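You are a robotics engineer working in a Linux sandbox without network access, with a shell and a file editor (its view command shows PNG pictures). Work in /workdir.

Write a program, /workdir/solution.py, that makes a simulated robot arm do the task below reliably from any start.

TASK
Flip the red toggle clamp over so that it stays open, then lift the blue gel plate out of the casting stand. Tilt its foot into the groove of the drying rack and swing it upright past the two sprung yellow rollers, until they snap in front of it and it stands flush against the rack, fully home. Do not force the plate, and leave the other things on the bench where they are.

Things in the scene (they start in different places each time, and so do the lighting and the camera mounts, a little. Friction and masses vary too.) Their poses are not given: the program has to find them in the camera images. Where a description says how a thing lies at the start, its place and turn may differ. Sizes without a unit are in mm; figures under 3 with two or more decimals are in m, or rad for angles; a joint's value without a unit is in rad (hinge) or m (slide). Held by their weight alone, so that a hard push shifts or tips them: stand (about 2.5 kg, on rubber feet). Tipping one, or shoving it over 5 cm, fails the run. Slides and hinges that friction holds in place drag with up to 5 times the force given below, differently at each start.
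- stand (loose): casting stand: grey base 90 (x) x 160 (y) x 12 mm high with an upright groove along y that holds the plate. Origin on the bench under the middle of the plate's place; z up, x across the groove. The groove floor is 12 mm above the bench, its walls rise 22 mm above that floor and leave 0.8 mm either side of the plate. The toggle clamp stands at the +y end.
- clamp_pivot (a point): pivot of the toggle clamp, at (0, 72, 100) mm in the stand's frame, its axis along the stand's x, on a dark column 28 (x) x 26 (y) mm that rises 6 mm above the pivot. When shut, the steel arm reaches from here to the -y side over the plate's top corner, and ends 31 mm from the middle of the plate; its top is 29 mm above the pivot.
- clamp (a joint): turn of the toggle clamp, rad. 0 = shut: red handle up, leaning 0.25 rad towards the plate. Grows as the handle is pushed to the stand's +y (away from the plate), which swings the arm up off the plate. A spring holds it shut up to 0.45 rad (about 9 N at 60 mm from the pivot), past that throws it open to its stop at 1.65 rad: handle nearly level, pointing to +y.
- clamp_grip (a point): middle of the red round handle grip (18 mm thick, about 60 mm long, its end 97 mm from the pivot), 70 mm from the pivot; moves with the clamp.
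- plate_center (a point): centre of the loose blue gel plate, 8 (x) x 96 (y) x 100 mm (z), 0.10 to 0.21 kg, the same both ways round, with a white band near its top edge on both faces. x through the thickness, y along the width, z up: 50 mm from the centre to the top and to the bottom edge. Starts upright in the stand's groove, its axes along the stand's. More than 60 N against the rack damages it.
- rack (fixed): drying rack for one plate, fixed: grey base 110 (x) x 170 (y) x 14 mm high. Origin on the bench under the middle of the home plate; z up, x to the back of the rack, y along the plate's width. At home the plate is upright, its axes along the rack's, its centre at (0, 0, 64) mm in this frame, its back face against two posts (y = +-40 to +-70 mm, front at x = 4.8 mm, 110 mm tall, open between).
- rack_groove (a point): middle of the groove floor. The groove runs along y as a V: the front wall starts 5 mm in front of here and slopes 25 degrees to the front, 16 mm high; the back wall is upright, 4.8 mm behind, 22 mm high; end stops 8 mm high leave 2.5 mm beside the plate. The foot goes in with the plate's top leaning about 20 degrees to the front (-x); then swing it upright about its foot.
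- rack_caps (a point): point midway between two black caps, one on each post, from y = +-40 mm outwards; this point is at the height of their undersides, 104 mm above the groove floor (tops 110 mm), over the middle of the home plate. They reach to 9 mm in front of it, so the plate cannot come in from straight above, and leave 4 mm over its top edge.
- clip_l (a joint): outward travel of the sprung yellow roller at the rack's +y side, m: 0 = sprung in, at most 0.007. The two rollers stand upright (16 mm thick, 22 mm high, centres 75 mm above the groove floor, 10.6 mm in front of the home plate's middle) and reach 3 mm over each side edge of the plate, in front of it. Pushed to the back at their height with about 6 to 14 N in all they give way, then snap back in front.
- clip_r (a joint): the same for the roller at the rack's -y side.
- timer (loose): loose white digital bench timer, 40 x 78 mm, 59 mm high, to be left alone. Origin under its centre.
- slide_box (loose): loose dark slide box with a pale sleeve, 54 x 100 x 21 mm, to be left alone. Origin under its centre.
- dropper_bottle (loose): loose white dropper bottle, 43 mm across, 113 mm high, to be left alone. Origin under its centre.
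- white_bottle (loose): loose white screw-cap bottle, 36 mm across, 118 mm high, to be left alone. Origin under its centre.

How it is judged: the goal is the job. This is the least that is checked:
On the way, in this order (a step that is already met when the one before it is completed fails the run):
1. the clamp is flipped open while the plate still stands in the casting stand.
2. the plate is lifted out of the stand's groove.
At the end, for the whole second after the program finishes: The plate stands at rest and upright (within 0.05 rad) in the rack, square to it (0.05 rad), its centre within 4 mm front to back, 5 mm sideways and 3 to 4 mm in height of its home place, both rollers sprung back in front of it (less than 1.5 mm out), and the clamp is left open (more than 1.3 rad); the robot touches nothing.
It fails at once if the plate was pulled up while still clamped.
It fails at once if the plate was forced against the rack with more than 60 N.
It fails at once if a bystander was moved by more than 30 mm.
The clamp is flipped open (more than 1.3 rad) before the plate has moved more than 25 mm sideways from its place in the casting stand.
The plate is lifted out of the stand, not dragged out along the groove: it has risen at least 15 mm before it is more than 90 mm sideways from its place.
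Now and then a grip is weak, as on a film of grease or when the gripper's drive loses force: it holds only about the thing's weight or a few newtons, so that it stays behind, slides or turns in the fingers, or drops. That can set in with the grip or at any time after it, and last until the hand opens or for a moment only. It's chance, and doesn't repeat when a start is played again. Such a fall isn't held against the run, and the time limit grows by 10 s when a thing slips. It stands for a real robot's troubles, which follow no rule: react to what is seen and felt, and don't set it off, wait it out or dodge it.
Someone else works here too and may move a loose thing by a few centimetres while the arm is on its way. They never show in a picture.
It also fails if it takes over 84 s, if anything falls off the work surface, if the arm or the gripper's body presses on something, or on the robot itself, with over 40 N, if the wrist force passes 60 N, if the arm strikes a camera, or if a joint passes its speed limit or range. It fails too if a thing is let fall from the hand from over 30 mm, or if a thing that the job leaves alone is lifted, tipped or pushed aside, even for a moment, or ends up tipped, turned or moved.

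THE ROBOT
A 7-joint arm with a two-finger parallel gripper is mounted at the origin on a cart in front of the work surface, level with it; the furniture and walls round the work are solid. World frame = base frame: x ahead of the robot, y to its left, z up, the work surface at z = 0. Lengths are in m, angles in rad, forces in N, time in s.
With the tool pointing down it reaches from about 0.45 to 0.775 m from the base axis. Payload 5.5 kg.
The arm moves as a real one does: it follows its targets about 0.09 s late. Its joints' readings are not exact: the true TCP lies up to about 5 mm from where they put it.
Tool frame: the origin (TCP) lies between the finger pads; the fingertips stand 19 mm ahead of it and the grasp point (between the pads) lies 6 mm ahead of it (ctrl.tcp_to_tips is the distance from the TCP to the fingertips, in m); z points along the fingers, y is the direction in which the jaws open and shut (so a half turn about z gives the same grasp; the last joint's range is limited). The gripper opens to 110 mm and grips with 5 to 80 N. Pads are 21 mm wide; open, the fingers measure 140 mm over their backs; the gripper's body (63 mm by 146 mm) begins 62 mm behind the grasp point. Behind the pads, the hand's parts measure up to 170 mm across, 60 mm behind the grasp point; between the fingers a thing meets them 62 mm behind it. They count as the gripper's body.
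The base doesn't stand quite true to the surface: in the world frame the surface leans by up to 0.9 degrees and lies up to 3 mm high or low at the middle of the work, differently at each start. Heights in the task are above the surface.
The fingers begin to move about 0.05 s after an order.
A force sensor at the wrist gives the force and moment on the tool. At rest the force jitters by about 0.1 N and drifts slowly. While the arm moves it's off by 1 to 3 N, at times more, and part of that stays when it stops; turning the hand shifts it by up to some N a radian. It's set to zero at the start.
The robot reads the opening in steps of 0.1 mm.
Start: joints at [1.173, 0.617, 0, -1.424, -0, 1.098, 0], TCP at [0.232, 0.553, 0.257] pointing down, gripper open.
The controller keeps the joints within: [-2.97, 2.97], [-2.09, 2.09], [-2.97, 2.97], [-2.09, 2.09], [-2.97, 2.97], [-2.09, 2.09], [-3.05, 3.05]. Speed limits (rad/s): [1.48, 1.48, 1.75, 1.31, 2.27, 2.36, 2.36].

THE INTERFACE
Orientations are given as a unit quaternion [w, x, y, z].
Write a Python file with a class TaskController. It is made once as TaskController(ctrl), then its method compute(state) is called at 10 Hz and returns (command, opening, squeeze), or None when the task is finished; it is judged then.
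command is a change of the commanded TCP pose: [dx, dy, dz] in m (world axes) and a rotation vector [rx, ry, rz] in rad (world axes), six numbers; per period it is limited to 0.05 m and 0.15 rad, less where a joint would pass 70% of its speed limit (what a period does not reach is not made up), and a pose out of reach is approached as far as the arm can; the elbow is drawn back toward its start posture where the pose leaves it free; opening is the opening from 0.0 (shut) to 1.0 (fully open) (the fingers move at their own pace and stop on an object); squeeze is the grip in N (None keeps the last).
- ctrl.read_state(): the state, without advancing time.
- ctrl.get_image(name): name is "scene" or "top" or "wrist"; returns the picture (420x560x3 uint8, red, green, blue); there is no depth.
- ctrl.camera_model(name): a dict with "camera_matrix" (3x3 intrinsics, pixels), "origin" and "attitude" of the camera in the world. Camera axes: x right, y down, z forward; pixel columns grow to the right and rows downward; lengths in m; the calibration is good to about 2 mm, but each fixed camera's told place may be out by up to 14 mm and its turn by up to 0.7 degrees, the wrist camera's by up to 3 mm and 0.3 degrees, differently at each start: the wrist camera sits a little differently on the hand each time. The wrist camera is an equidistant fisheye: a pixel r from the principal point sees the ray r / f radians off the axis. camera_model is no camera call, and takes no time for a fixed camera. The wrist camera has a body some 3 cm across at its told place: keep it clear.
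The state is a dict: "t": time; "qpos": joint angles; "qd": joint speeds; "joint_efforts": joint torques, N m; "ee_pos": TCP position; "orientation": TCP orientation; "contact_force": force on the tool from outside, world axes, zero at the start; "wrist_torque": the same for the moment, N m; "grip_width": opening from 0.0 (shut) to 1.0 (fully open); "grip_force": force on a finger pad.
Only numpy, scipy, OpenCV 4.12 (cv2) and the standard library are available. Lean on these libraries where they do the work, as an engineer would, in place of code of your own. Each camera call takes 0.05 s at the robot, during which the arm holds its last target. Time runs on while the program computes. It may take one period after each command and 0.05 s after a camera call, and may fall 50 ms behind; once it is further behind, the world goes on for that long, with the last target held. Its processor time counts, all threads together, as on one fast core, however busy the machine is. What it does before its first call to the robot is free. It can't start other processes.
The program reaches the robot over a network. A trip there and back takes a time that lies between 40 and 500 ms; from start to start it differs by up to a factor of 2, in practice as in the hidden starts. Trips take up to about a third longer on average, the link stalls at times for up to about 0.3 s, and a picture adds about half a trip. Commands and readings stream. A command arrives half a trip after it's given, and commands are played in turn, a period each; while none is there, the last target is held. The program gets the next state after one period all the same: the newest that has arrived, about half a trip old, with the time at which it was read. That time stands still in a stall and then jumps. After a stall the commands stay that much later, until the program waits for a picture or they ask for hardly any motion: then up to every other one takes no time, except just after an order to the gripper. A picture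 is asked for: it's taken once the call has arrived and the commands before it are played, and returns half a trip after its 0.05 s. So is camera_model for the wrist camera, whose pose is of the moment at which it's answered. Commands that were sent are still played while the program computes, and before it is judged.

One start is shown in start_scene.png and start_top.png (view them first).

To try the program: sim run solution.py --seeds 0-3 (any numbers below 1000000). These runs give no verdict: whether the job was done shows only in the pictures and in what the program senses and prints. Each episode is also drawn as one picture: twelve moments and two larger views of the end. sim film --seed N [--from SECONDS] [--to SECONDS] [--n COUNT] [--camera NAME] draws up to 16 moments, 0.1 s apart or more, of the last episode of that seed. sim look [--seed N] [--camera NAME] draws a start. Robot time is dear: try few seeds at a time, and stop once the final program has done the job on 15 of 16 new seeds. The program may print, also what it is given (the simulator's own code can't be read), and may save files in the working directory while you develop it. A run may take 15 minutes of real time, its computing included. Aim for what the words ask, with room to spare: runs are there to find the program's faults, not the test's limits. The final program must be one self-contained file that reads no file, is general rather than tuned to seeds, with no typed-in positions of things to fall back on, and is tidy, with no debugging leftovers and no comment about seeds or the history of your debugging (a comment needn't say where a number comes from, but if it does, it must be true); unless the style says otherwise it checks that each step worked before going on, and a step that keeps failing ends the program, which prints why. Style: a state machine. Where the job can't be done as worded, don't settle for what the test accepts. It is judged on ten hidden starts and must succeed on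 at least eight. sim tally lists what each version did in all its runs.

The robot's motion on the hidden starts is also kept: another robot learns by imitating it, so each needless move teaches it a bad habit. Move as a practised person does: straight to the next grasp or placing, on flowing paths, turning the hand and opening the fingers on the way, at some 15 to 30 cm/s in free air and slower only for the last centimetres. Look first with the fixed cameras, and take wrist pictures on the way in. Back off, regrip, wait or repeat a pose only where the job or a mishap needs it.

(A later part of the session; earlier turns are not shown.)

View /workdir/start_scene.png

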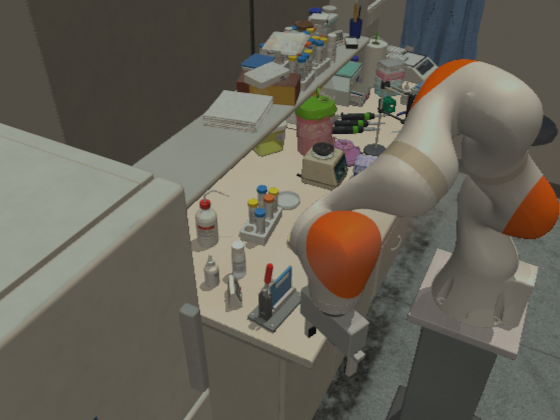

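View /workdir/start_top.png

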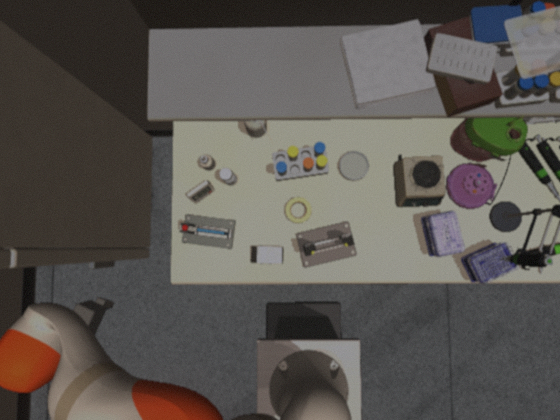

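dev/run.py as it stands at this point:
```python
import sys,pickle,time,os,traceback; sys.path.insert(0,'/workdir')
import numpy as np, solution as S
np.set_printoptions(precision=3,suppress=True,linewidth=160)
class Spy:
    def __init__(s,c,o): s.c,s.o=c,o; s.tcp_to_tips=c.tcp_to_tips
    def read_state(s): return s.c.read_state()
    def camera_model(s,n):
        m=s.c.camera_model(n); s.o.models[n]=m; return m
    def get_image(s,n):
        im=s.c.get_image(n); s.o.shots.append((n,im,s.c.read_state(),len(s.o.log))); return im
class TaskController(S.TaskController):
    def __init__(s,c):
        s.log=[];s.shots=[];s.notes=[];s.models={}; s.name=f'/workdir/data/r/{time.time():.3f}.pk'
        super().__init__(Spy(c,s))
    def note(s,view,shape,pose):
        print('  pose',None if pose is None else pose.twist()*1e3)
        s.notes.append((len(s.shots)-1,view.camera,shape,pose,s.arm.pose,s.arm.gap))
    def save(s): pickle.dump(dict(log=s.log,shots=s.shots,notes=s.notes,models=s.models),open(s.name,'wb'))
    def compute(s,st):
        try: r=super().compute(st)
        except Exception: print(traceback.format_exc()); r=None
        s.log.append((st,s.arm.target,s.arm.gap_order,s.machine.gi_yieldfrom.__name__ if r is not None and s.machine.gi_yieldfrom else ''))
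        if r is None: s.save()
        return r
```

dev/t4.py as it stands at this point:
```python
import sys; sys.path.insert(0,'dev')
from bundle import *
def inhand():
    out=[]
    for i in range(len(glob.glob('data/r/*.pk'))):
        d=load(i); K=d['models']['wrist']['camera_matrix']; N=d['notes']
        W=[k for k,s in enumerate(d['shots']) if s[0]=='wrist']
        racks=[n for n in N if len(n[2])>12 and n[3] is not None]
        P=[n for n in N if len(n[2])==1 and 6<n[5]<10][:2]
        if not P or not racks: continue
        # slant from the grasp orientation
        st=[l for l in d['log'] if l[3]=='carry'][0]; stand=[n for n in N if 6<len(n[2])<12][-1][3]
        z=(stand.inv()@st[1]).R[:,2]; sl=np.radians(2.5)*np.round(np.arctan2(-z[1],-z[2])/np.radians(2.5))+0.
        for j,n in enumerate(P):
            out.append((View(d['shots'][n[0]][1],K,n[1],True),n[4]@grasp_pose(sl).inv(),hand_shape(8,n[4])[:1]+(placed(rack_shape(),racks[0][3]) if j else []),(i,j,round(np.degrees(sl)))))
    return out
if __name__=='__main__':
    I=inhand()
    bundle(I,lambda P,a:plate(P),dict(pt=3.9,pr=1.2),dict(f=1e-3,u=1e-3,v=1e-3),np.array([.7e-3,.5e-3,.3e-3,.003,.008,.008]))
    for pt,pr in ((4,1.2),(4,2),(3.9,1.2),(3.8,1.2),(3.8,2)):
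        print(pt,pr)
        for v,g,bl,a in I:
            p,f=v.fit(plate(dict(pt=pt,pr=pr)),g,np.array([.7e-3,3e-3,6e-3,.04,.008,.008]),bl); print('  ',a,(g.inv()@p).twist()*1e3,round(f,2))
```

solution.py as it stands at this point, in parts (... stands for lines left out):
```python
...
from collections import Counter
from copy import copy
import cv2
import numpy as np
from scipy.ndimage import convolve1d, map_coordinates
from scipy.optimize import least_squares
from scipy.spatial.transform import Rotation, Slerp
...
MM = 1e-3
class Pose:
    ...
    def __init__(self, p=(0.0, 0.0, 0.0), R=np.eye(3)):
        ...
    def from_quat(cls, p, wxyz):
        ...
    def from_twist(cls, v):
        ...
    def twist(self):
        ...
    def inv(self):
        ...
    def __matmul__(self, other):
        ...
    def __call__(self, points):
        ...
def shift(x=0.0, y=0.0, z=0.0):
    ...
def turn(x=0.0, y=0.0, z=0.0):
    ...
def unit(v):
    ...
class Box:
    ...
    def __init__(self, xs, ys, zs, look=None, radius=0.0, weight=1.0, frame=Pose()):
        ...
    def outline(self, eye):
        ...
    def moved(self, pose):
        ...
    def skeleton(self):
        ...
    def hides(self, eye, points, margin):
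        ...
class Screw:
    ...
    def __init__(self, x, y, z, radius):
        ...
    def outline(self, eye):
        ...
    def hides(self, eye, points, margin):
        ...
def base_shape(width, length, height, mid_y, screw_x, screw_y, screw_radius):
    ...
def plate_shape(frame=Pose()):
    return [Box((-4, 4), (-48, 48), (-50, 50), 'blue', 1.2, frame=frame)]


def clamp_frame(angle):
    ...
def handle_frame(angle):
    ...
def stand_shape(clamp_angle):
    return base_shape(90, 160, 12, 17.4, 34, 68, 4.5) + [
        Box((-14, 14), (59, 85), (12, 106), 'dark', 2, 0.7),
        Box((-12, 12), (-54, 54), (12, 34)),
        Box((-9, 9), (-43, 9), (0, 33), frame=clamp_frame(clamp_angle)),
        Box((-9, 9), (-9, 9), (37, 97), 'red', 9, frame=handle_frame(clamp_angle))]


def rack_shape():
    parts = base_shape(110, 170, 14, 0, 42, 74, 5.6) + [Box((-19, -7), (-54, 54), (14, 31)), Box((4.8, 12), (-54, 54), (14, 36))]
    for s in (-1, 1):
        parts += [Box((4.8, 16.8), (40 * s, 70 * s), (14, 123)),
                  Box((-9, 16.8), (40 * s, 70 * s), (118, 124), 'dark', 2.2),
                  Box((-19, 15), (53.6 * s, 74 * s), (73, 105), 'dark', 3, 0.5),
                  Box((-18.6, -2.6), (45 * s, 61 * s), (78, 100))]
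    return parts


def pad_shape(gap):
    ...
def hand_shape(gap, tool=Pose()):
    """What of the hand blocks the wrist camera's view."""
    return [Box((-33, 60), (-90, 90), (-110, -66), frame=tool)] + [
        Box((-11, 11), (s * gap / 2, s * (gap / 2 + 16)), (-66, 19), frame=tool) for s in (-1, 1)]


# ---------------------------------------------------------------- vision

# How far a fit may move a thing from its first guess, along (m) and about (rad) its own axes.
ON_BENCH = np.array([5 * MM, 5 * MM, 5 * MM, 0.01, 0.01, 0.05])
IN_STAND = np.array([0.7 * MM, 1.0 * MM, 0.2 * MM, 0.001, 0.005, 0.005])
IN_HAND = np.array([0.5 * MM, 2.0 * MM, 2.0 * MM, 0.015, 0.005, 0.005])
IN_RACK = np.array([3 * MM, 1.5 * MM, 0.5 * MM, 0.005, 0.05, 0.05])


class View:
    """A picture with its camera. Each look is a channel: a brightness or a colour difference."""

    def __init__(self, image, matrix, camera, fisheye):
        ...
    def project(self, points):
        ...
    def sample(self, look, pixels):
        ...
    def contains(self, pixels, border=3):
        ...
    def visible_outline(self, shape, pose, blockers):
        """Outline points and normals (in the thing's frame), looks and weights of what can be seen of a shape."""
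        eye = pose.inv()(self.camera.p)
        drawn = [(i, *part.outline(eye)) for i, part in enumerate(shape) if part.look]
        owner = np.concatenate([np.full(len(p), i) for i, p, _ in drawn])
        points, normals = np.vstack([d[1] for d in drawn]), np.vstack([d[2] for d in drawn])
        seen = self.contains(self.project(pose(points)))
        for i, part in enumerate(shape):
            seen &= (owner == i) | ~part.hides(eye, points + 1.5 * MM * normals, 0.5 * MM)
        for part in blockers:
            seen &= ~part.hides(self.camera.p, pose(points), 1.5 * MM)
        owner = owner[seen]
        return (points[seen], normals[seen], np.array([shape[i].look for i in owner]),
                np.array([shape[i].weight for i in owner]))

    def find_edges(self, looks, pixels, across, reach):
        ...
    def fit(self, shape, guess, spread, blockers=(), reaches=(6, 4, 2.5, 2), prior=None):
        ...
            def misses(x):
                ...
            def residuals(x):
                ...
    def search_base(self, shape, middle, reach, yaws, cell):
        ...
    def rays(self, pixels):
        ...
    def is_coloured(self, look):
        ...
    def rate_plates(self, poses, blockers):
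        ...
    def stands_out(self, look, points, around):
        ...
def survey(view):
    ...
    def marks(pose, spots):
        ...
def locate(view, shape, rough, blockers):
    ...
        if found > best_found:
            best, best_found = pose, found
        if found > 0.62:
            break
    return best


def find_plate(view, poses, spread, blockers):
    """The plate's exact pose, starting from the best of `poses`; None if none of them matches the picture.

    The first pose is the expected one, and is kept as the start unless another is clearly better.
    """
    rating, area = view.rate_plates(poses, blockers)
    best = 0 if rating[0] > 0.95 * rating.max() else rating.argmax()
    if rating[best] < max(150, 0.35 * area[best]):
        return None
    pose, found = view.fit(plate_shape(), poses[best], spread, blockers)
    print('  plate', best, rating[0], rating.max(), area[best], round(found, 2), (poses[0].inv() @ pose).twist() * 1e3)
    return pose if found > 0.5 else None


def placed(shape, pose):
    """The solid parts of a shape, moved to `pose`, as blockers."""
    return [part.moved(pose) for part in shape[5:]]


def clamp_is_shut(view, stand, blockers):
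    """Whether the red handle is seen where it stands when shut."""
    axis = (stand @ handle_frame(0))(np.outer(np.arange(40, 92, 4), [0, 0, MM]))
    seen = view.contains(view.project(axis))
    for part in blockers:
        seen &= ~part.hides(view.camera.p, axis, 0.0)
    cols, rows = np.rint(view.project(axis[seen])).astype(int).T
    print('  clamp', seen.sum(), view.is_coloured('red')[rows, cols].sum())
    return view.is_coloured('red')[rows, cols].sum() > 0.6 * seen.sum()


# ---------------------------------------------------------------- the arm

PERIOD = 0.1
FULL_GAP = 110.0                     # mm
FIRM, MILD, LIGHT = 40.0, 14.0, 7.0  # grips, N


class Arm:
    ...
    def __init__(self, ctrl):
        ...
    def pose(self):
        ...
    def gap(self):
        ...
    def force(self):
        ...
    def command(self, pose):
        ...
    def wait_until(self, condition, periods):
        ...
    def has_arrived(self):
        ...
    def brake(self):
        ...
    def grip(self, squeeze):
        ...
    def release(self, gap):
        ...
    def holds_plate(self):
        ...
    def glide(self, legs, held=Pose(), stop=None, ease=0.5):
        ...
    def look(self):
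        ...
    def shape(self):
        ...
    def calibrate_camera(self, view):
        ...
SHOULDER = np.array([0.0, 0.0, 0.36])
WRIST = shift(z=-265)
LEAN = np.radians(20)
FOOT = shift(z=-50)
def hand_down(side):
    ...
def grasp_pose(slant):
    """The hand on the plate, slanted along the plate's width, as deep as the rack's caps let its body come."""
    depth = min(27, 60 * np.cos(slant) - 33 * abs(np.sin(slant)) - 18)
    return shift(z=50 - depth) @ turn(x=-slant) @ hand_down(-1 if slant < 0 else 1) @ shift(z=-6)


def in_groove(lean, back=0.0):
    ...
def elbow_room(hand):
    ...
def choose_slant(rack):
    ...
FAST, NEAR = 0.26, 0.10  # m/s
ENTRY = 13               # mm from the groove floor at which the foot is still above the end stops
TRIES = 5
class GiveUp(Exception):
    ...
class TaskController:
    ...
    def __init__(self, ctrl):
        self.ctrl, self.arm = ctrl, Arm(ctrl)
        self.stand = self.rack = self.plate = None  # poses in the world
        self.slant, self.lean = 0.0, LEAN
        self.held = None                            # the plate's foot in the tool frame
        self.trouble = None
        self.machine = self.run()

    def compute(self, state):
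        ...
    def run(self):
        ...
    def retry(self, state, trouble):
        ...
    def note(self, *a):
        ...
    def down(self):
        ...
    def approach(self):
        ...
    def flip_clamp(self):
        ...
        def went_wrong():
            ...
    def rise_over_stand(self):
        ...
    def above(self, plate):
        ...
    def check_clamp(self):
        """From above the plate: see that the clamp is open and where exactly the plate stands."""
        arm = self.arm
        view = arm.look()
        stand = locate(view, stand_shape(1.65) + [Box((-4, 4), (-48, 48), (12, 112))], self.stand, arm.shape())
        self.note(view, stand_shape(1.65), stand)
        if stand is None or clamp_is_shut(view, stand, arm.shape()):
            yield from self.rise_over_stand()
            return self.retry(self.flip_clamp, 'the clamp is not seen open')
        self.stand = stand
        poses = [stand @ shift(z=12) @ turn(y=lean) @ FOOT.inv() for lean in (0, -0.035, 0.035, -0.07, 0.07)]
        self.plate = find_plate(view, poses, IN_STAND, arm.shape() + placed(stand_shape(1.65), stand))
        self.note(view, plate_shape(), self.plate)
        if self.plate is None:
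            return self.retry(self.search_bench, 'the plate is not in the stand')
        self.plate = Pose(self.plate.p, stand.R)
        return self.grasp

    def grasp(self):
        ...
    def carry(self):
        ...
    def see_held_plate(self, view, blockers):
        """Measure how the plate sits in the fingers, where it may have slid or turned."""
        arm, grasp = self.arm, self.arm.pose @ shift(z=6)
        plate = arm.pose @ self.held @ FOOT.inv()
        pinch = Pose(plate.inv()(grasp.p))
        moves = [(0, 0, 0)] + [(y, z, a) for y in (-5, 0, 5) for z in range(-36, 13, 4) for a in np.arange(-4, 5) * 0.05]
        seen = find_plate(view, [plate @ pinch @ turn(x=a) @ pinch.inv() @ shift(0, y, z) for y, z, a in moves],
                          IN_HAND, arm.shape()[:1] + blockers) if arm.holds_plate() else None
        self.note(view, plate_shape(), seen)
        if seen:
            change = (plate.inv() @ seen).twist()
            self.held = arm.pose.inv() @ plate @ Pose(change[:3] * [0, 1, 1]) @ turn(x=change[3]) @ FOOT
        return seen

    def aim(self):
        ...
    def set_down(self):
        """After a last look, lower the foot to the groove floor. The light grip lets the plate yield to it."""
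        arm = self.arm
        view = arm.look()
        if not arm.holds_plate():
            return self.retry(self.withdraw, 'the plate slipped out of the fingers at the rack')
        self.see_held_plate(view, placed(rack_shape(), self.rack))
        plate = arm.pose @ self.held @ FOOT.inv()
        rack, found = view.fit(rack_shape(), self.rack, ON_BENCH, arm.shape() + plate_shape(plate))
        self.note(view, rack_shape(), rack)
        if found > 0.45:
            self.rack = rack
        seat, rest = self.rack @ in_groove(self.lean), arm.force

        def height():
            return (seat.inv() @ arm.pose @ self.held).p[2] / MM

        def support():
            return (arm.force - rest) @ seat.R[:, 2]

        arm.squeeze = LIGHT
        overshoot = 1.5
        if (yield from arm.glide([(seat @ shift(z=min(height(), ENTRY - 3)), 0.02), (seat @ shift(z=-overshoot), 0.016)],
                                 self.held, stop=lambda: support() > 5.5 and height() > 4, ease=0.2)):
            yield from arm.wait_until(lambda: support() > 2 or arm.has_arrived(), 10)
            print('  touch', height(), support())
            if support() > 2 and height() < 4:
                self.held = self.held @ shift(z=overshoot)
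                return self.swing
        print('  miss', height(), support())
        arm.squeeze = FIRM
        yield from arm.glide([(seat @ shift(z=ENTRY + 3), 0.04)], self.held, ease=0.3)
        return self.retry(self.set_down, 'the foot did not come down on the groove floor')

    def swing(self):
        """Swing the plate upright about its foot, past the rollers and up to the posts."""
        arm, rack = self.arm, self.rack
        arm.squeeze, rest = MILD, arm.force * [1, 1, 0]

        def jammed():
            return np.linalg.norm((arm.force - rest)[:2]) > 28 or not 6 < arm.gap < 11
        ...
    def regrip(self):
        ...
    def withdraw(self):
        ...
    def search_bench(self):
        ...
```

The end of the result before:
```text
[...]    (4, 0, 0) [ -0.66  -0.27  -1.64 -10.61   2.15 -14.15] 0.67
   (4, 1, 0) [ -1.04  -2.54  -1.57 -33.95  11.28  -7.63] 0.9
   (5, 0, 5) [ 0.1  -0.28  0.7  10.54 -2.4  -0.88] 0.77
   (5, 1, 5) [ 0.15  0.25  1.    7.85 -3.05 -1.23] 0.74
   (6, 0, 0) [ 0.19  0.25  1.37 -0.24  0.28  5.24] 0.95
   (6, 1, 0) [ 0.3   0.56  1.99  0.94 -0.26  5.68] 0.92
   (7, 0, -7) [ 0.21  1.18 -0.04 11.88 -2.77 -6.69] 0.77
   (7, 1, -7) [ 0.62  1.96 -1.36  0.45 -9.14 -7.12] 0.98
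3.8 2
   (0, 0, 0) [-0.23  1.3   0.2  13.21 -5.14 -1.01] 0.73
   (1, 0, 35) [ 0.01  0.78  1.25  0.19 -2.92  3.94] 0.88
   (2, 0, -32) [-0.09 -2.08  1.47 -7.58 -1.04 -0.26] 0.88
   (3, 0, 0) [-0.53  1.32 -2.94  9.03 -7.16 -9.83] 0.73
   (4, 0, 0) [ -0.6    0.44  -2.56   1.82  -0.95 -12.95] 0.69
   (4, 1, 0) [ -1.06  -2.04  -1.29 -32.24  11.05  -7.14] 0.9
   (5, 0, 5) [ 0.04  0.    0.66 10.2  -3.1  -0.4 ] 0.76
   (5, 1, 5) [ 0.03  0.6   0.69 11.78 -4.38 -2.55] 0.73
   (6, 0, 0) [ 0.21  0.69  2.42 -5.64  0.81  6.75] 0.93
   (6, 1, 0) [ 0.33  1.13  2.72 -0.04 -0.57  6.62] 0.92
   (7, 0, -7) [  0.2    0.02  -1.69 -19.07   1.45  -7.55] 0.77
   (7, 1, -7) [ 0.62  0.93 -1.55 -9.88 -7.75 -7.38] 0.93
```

```bash
cd /workdir; cat > dev/t5.py <<'E'
import sys; sys.path.insert(0,'dev')
from t4 import *
I=inhand(); ims=[]
for v,g,bl,a in [I[k] for k in (0,1,4,5,10,11)]:
    sh=plate(dict(pt=3.9,pr=1.2)); p,f=v.fit(sh,g,np.array([.7e-3,3e-3,6e-3,.04,.008,.008]),bl)
    im=draw(v,[],6); pts=v.visible_outline(sh,p,bl)[0]
    for q in v.project(p(pts)): cv2.circle(im,tuple(((q+.5)*48-4).astype(int)),14,(0,0,255),-1,cv2.LINE_AA,3)
    ims.append(im[500:2200,1430:1750])
grid(ims,6)
E
python3 dev/t5.py
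```

View /workdir/m.png

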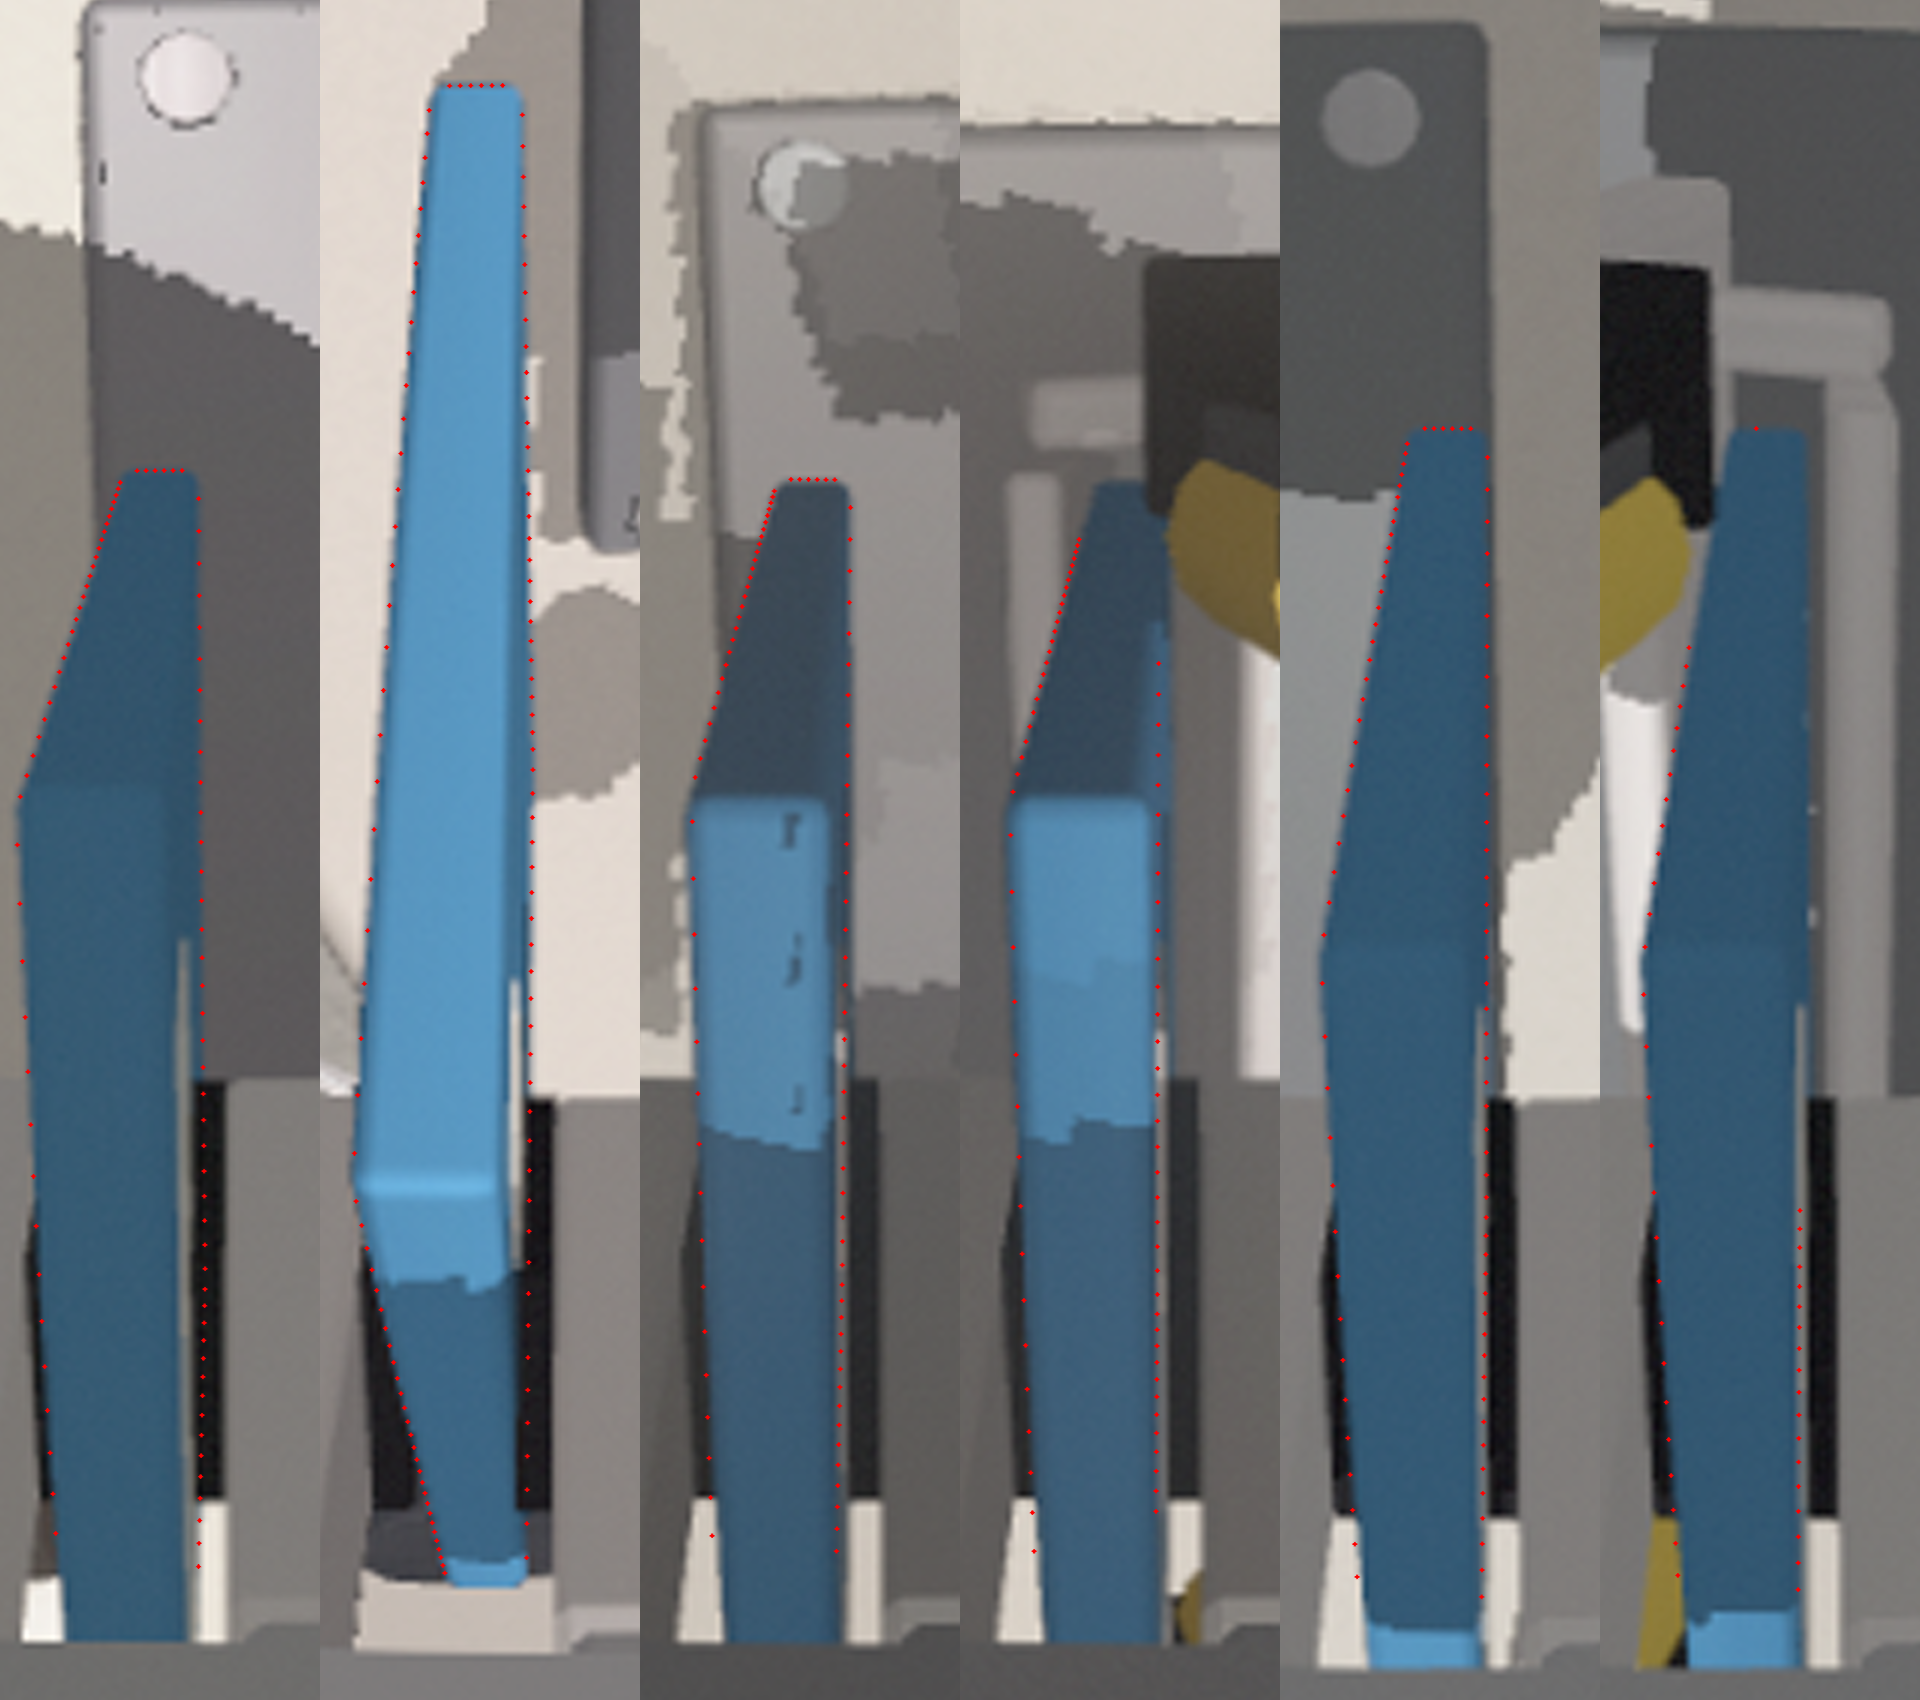

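```bash
cd /workdir; python3 - <<'E'
s=open('solution.py').read()
def rep(a,b):
    global s
    assert a in s,a
    s=s.replace(a,b)
def between(a,b,new):
    global s
    i=s.index(a); j=s.index(b,i); s=s[:i]+new+s[j:]
rep("""    return [Box((-4, 4), (-48, 48), (-50, 50), 'blue', 1.2, frame=frame)]""",'''    """The plate, and a box round its white band, behind which the blue outline is not to be trusted."""
    return [Box((-3.9, 3.9), (-48, 48), (-50, 50), 'blue', 1.2, frame=frame),
            Box((-9, 9), (-38, 38), (24, 43), frame=frame)]''')
rep("part.hides(self.camera.p, pose(points), 1.5 * MM)","part.hides(self.camera.p, pose(points), 0.5 * MM)")
rep("[Box((-33, 60), (-90, 90), (-110, -66), frame=tool)]","[Box((-33, 60), (-90, 90), (-110, -65), frame=tool)]")
rep("Box((-11, 11), (s * gap / 2, s * (gap / 2 + 16)), (-66, 19), frame=tool)","Box((-12, 12), (s * gap / 2, s * (gap / 2 + 17)), (-66, 20), frame=tool)")
rep("Box((-19, -7), (-54, 54), (14, 31))","Box((-18, -11), (-54, 54), (14, 31))")
rep("Box((-12, 12), (-54, 54), (12, 34))","Box((-12, 12), (-58, 54), (12, 36))")
between("def find_plate","def placed",'''def find_plate(view, poses, spread, blockers):
    """The plate's exact pose; None if none of `poses` is near it. The first one is what is expected."""
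    starts = sorted({0, view.rate_plates(poses, blockers)[0].argmax()})
    fits = [view.fit(plate_shape(), poses[i], spread, blockers) for i in starts]
    rating, area = view.rate_plates([pose for pose, _ in fits], blockers)
    best = -1 if rating[-1] * fits[-1][1] > 1.08 * rating[0] * fits[0][1] else 0
    pose, found = fits[best]
    print('  plate', starts, best, rating, area, [round(f, 2) for _, f in fits], (poses[0].inv() @ pose).twist() * 1e3)
    return pose if found > 0.5 and rating[best] > max(150, 0.35 * area[best]) else None


''')
between("def clamp_is_shut","# ---------------------------------------------------------------- the arm",'''def clamp_is_open(view, stand):
    """From the clamp's side: the red handle lies level. From the other side: the plate's top corner is bare."""
    if stand.inv()(view.camera.p)[1] > 0:
        look, points = 'red', (stand @ handle_frame(1.65))(np.outer(np.arange(42, 62, 3), [0, 0, MM]))
    else:
        look, points = 'blue', stand(np.array([[0, y, 112] for y in range(39, 46)]) * MM)
    pixels = view.project(points)
    cols, rows = np.rint(pixels[view.contains(pixels)]).astype(int).T
    print('  clamp', look, len(rows), view.is_coloured(look)[rows, cols].sum())
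    return view.is_coloured(look)[rows, cols].sum() > 0.6 * len(rows)


''')
rep("if stand is None or clamp_is_shut(view, stand, arm.shape()):","if stand is None or not (self.clamp_open or clamp_is_open(view, stand)):")
rep("        self.stand = stand\n        poses","        self.stand, self.clamp_open = stand, True\n        poses")
rep("        self.trouble = None\n","        self.clamp_open, self.trouble = False, None\n")
rep("IN_HAND = np.array([0.5 * MM, 2.0 * MM, 2.0 * MM, 0.015, 0.005, 0.005])","IN_HAND = np.array([0.5 * MM, 1.0 * MM, 2.0 * MM, 0.015, 0.005, 0.005])")
rep("moves = [(0, 0, 0)] + [(y, z, a) for y in (-5, 0, 5) for z in range(-36, 13, 4) for a in np.arange(-4, 5) * 0.05]","moves = [(0, 0)] + [(z, a) for z in range(-36, 13, 4) for a in np.arange(-6, 7) * 0.04]")
rep("shift(0, y, z) for y, z, a in moves","shift(z=z) for z, a in moves")
rep("abs(np.sin(slant)) - 18)","abs(np.sin(slant)) - 20)")
between("        arm.squeeze = LIGHT","    def swing",'''        arm.squeeze = LIGHT
        untouched = yield from arm.glide(
            [(seat @ shift(z=min(height(), ENTRY - 3)), 0.025), (seat @ shift(z=2), 0.02), (seat @ shift(z=-8), 0.007)],
            self.held, stop=lambda: support() > (5 if height() > 4.5 else 1.8), ease=0.2)
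        print('  touch', height(), support())
        if untouched:
            yield from arm.release(24)
            return self.retry(self.regrip, 'the groove floor was not felt')
        if height() > 4.5:
            arm.squeeze = FIRM
            yield from arm.glide([(seat @ shift(z=ENTRY + 3), 0.04)], self.held, ease=0.3)
            return self.retry(self.set_down, 'the foot met something above the groove floor')
        self.held = arm.target.inv() @ seat
        return self.swing

''')
open('solution.py','w').write(s)
E
cat > dev/t5.py <<'E'
import sys; sys.path.insert(0,'dev')
from t4 import *
for sp in (np.array([.7e-3,3e-3,6e-3,.04,.008,.008]),IN_HAND):
  for v,g,bl,a in inhand():
    p,f=v.fit(plate_shape(),g,sp,bl); print('  ',a,(g.inv()@p).twist()*1e3,round(f,2))
E
sed -i 's/len(n\[2\])==1 and/len(n[2])<=2 and/; s/6<len(n\[2\])<12/6<len(n[2])<13/' dev/t4.py; python3 dev/t5.py; sim run dev/run.py --seeds 0,4-8 | grep -v -e pose -e drawn
```

```text
   (0, 0, 0) [-0.14  0.5   1.18  2.13 -0.54  0.3 ] 1.0
   (1, 0, 35) [-0.01  0.01  2.36  3.84 -1.39  1.84] 1.0
   (2, 0, -32) [ 0.09  0.5   1.84 -8.69 -1.09 -0.68] 1.0
   (3, 0, 0) [-0.06  0.5   0.33 -6.74 -2.55 -0.63] 1.0
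   (4, 0, 0) [-0.01 -0.34 -0.1  -3.11  0.28 -1.62] 1.0
   (4, 1, 0) [-0.01 -0.43  0.11 -2.18  0.47 -1.2 ] 1.0
   (5, 0, 5) [-0.01 -0.53 -0.02 11.58 -1.01 -3.2 ] 1.0
   (5, 1, 5) [ 0.05 -0.21  0.47  4.93 -1.49 -2.84] 1.0
   (6, 0, 0) [-0.19 -0.29 -1.42  1.75  0.12 -0.52] 1.0
   (6, 1, 0) [-0.04  0.02 -0.24 -1.51  0.28  0.72] 1.0
   (7, 0, -7) [-0.13  1.25  0.38  7.82 -2.81 -0.38] 1.0
   (7, 1, -7) [-0.11  1.35  0.37  5.37 -3.43 -0.53] 1.0
   (0, 0, 0) [-0.2   0.3   0.31  3.29 -1.14  0.37] 1.0
   (1, 0, 35) [-0.02 -0.03  2.31  3.31 -1.48  1.76] 1.0
   (2, 0, -32) [ 0.08  0.41  1.84 -4.77 -1.1  -0.56] 1.0
   (3, 0, 0) [-0.08  0.33 -0.04 -4.35 -2.69 -0.19] 1.0
   (4, 0, 0) [ 0.01 -0.3   0.11 -2.76  0.35 -1.22] 1.0
   (4, 1, 0) [ 0.01 -0.38  0.24 -2.06  0.38 -0.96] 1.0
   (5, 0, 5) [ 0.05 -0.26  0.54  7.88 -0.69 -2.68] 1.0
   (5, 1, 5) [ 0.07 -0.15  0.44  4.23 -1.42 -2.37] 1.0
   (6, 0, 0) [-0.1  -0.01 -0.36 -0.57  0.98 -0.6 ] 1.0
   (6, 1, 0) [-0.02  0.05 -0.09 -1.74  0.22  0.68] 1.0
   (7, 0, -7) [-0.16  1.07  0.78  7.98 -2.96 -0.53] 1.0
   (7, 1, -7) [-0.14  1.12  0.81  6.89 -3.47 -0.72] 1.0
seed 0: ran (19.77 s, 0.7 s of it while the program computed)
  peaks (forces smoothed over 0.04 s; joint_speed as a share of its limit): {'wrist_N': 28.87, 'joint_speed': 0.42}
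  printed:
    approach 0.07
      slant -7.499999999999999 [ 0.479  0.16   0.     0.     0.    -0.3  ] [ 0.493 -0.165  0.     0.     0.     0.15 ]
    flip_clamp 3.73
    check_clamp 6.53
      clamp blue 7 7
      plate [0] 0 [2756] [2756] [np.float64(1.0)] [-0.258 -1.047 -0.057 -0.012  1.078 -1.469]
    grasp 6.77
    carry 8.12
    aim 11.03
      plate [0, np.int64(112)] 0 [4216 4212] [5100 5084] [np.float64(1.0), np.float64(0.98)] [-0.157  1.083  0.794  7.647 -3.073 -0.567]
      lean 20.0
    set_down 12.78
      plate [0] 0 [4400] [4924] [np.float64(1.0)] [-0.123  0.152 -0.256 -0.624 -3.45  -0.604]
      touch 0.9787732946366368 15.962966148060584
    swing 14.0
      home [ 4.413  0.158 -0.812]
    withdraw 16.9
      plate [0] 0 [1755] [1893] [np.float64(1.0)] [ 0.896 -0.017 -0.005 -0.026 -2.258 -0.353]
      top [0.766 0.8  ]
    Done: the plate is home and the clamp is open.
seed 4: ran (19.22 s, 0.78 s of it while the program computed)
  peaks (forces smoothed over 0.04 s; joint_speed as a share of its limit): {'wrist_N': 23.72, 'joint_speed': 0.49}
  printed:
    approach 0.07
      slant 35.0 [ 0.528  0.256  0.     0.     0.    -0.25 ] [ 0.499 -0.093  0.     0.     0.    -0.2  ]
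    flip_clamp 2.83
    check_clamp 5.93
      clamp red 7 7
      plate [0] 0 [1077] [1297] [np.float64(0.77)] [ 0.178  0.595 -0.059  0.037  0.556 -0.511]
    grasp 6.35
    carry 7.71
    aim 10.71
      plate [0] 0 [4519] [5955] [np.float64(0.99)] [-0.209  0.019 -0.812  3.374  3.488  1.183]
      lean 20.0
    set_down 12.56
      plate [0] 0 [4898] [5672] [np.float64(0.99)] [-0.19  -0.139 -0.207  2.593  2.596  2.705]
      touch -0.39208463970739904 11.420205744551504
    swing 14.05
      home [ 2.157 -5.895 16.785]
    withdraw 16.35
      plate [0] 0 [1039] [1097] [np.float64(0.85)] [ 0.244 -1.062 -0.121  0.337  2.3   -2.975]
      top [0.216 0.501]
    Done: the plate is home and the clamp is open.
seed 5: ran (22.02 s, 0.77 s of it while the program computed)
  peaks (forces smoothed over 0.04 s; joint_speed as a share of its limit): {'wrist_N': 27.26, 'joint_speed': 0.48}
  printed:
    approach 0.08
      slant 10.0 [ 0.427 -0.239  0.     0.     0.    -0.15 ] [ 0.481  0.123  0.     0.     0.    -0.3  ]
    flip_clamp 4.72
    check_clamp 7.63
      clamp red 6 6
      plate [0] 0 [2539] [2745] [np.float64(1.0)] [ 0.236  0.548 -0.032  0.008  0.486 -2.019]
    grasp 7.93
    carry 9.38
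    aim 12.68
      plate [0, np.int64(123)] 0 [4061 4061] [5031 5019] [np.float64(1.0), np.float64(0.98)] [ 0.138 -0.294  0.436  3.226  0.506 -2.165]
      lean 20.0
    set_down 14.47
      plate [0, np.int64(123)] 0 [4185 4185] [4793 4761] [np.float64(1.0), np.float64(0.96)] [ 0.107 -0.027 -0.11  -0.328  0.141 -1.083]
      touch -0.04401205093837457 14.077071886470604
    swing 16.03
      home [ 4.379 -2.988  6.267]
    withdraw 18.93
      plate [0] 0 [1511] [1695] [np.float64(1.0)] [ 0.317 -0.    -0.001  0.     4.37  -4.979]
      top [0.297 0.775]
    Done: the plate is home and the clamp is open.
seed 6: ran (21.97 s, 1.02 s of it while the program computed)
  peaks (forces smoothed over 0.04 s; joint_speed as a share of its limit): {'wrist_N': 10.56, 'joint_speed': 0.7}
  printed:
    approach 0.07
      slant -35.0 [ 0.438  0.25   0.     0.     0.    -0.05 ] [ 0.475 -0.09   0.     0.     0.    -0.1  ]
    flip_clamp 3.59
    check_clamp 6.93
      clamp blue 7 6
      plate [0] 0 [2801] [2801] [np.float64(0.9)] [ 0.035 -0.474 -0.039 -0.025 -0.828  1.371]
    grasp 7.22
    carry 8.68
    aim 11.57
      plate [0, np.int64(112)] 0 [5116 5109] [6178 6091] [np.float64(0.99), np.float64(0.92)] [ 0.04  -0.944 -1.224 -5.97  -1.243 -0.655]
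    t = 12.8 s: the wrist camera does not find the rack
    aim 12.79
      plate [0] 0 [5122] [6178] [np.float64(0.99)] [ 0.016 -0.067  0.038 -0.083 -1.119 -0.504]
      lean 20.0
    set_down 14.81
      plate [0] 0 [5370] [6066] [np.float64(0.99)] [ 0.016 -0.039  0.007  0.442 -1.277 -0.39 ]
      touch 3.8272316749677624 2.5454699707082806
    swing 15.95
      home [-0.195 -0.111 -0.082]
    withdraw 18.85
      plate [0] 0 [1076] [1134] [np.float64(0.97)] [ 0.745  1.017 -0.261 -0.577 -1.194  0.277]
      top [0.699 0.672]
    Done: the plate is home and the clamp is open.
seed 7: ran (24.42 s, 0.8 s of it while the program computed)
  peaks (forces smoothed over 0.04 s; joint_speed as a share of its limit): {'wrist_N': 30.49, 'joint_speed': 0.41}
  printed:
    approach 0.07
      slant 0.0 [ 0.529 -0.113  0.     0.     0.    -0.15 ] [0.547 0.237 0.    0.    0.    0.2  ]
    flip_clamp 4.17
    check_clamp 6.99
      clamp red 7 7
      plate [0] 0 [2670] [2952] [np.float64(1.0)] [ 0.107 -1.146 -0.008  0.046 -2.077 -3.909]
    grasp 7.28
    carry 8.63
    t = 9.8 s: the plate slipped out of the fingers over the stand
    check_clamp 10.93
      plate [0] 0 [2621] [2899] [np.float64(1.0)] [ 0.341 -0.877  0.006  0.036 -0.627  0.421]
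    grasp 11.21
    carry 12.66
    aim 15.87
      plate [0] 0 [3927] [5303] [np.float64(1.0)] [-0.152 -0.231  0.261  1.264 -0.635  0.383]
      lean 20.0
    set_down 17.68
      plate [0] 0 [4161] [5171] [np.float64(1.0)] [-0.174 -0.023  0.097  0.194 -0.177  0.479]
      touch -0.17343506326090996 14.827198308361998
    swing 19.22
      home [4.487 0.646 5.653]
    withdraw 21.52
      plate [0, np.int64(2)] 0 [1884 1884] [2012 2012] [np.float64(1.0), np.float64(1.0)] [ 0.51  -0.001 -0.001  0.001  6.887  0.484]
      top [0.877 0.831]
    Done: the plate is home and the clamp is open.
seed 8: ran (21.12 s, 0.72 s of it while the program computed)
  peaks (forces smoothed over 0.04 s; joint_speed as a share of its limit): {'wrist_N': 23.87, 'joint_speed': 0.69}
  printed:
    approach 0.12
      slant -22.5 [0.475 0.28  0.    0.    0.    0.15 ] [ 0.517 -0.093  0.     0.     0.    -0.1  ]
    flip_clamp 3.44
    check_clamp 6.62
      clamp blue 7 7
      plate [0] 0 [2869] [2893] [np.float64(0.9)] [-0.072 -0.701 -0.051 -0.027 -0.945 -0.845]
    grasp 6.97
    carry 8.43
    aim 11.43
      plate [0, np.int64(125)] 0 [4779 4779] [6367 6367] [np.float64(1.0), np.float64(1.0)] [-0.209 -0.371 -0.434 -5.218  2.534 -0.318]
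      lean 20.0
    set_down 13.36
      plate [0] 0 [5171] [6153] [np.float64(1.0)] [-0.214 -0.034  0.102 -1.966  2.413 -0.671]
      touch -0.03241288630680128 5.056289650960482
    swing 14.95
      home [ 1.743 -0.836  0.993]
    withdraw 17.84
      plate [0] 0 [1050] [1274] [np.float64(1.0)] [ 0.456 -0.033 -0.018 -0.077 -3.805  0.657]
      top [0.298 0.235]
    Done: the plate is home and the clamp is open.
6 run
```

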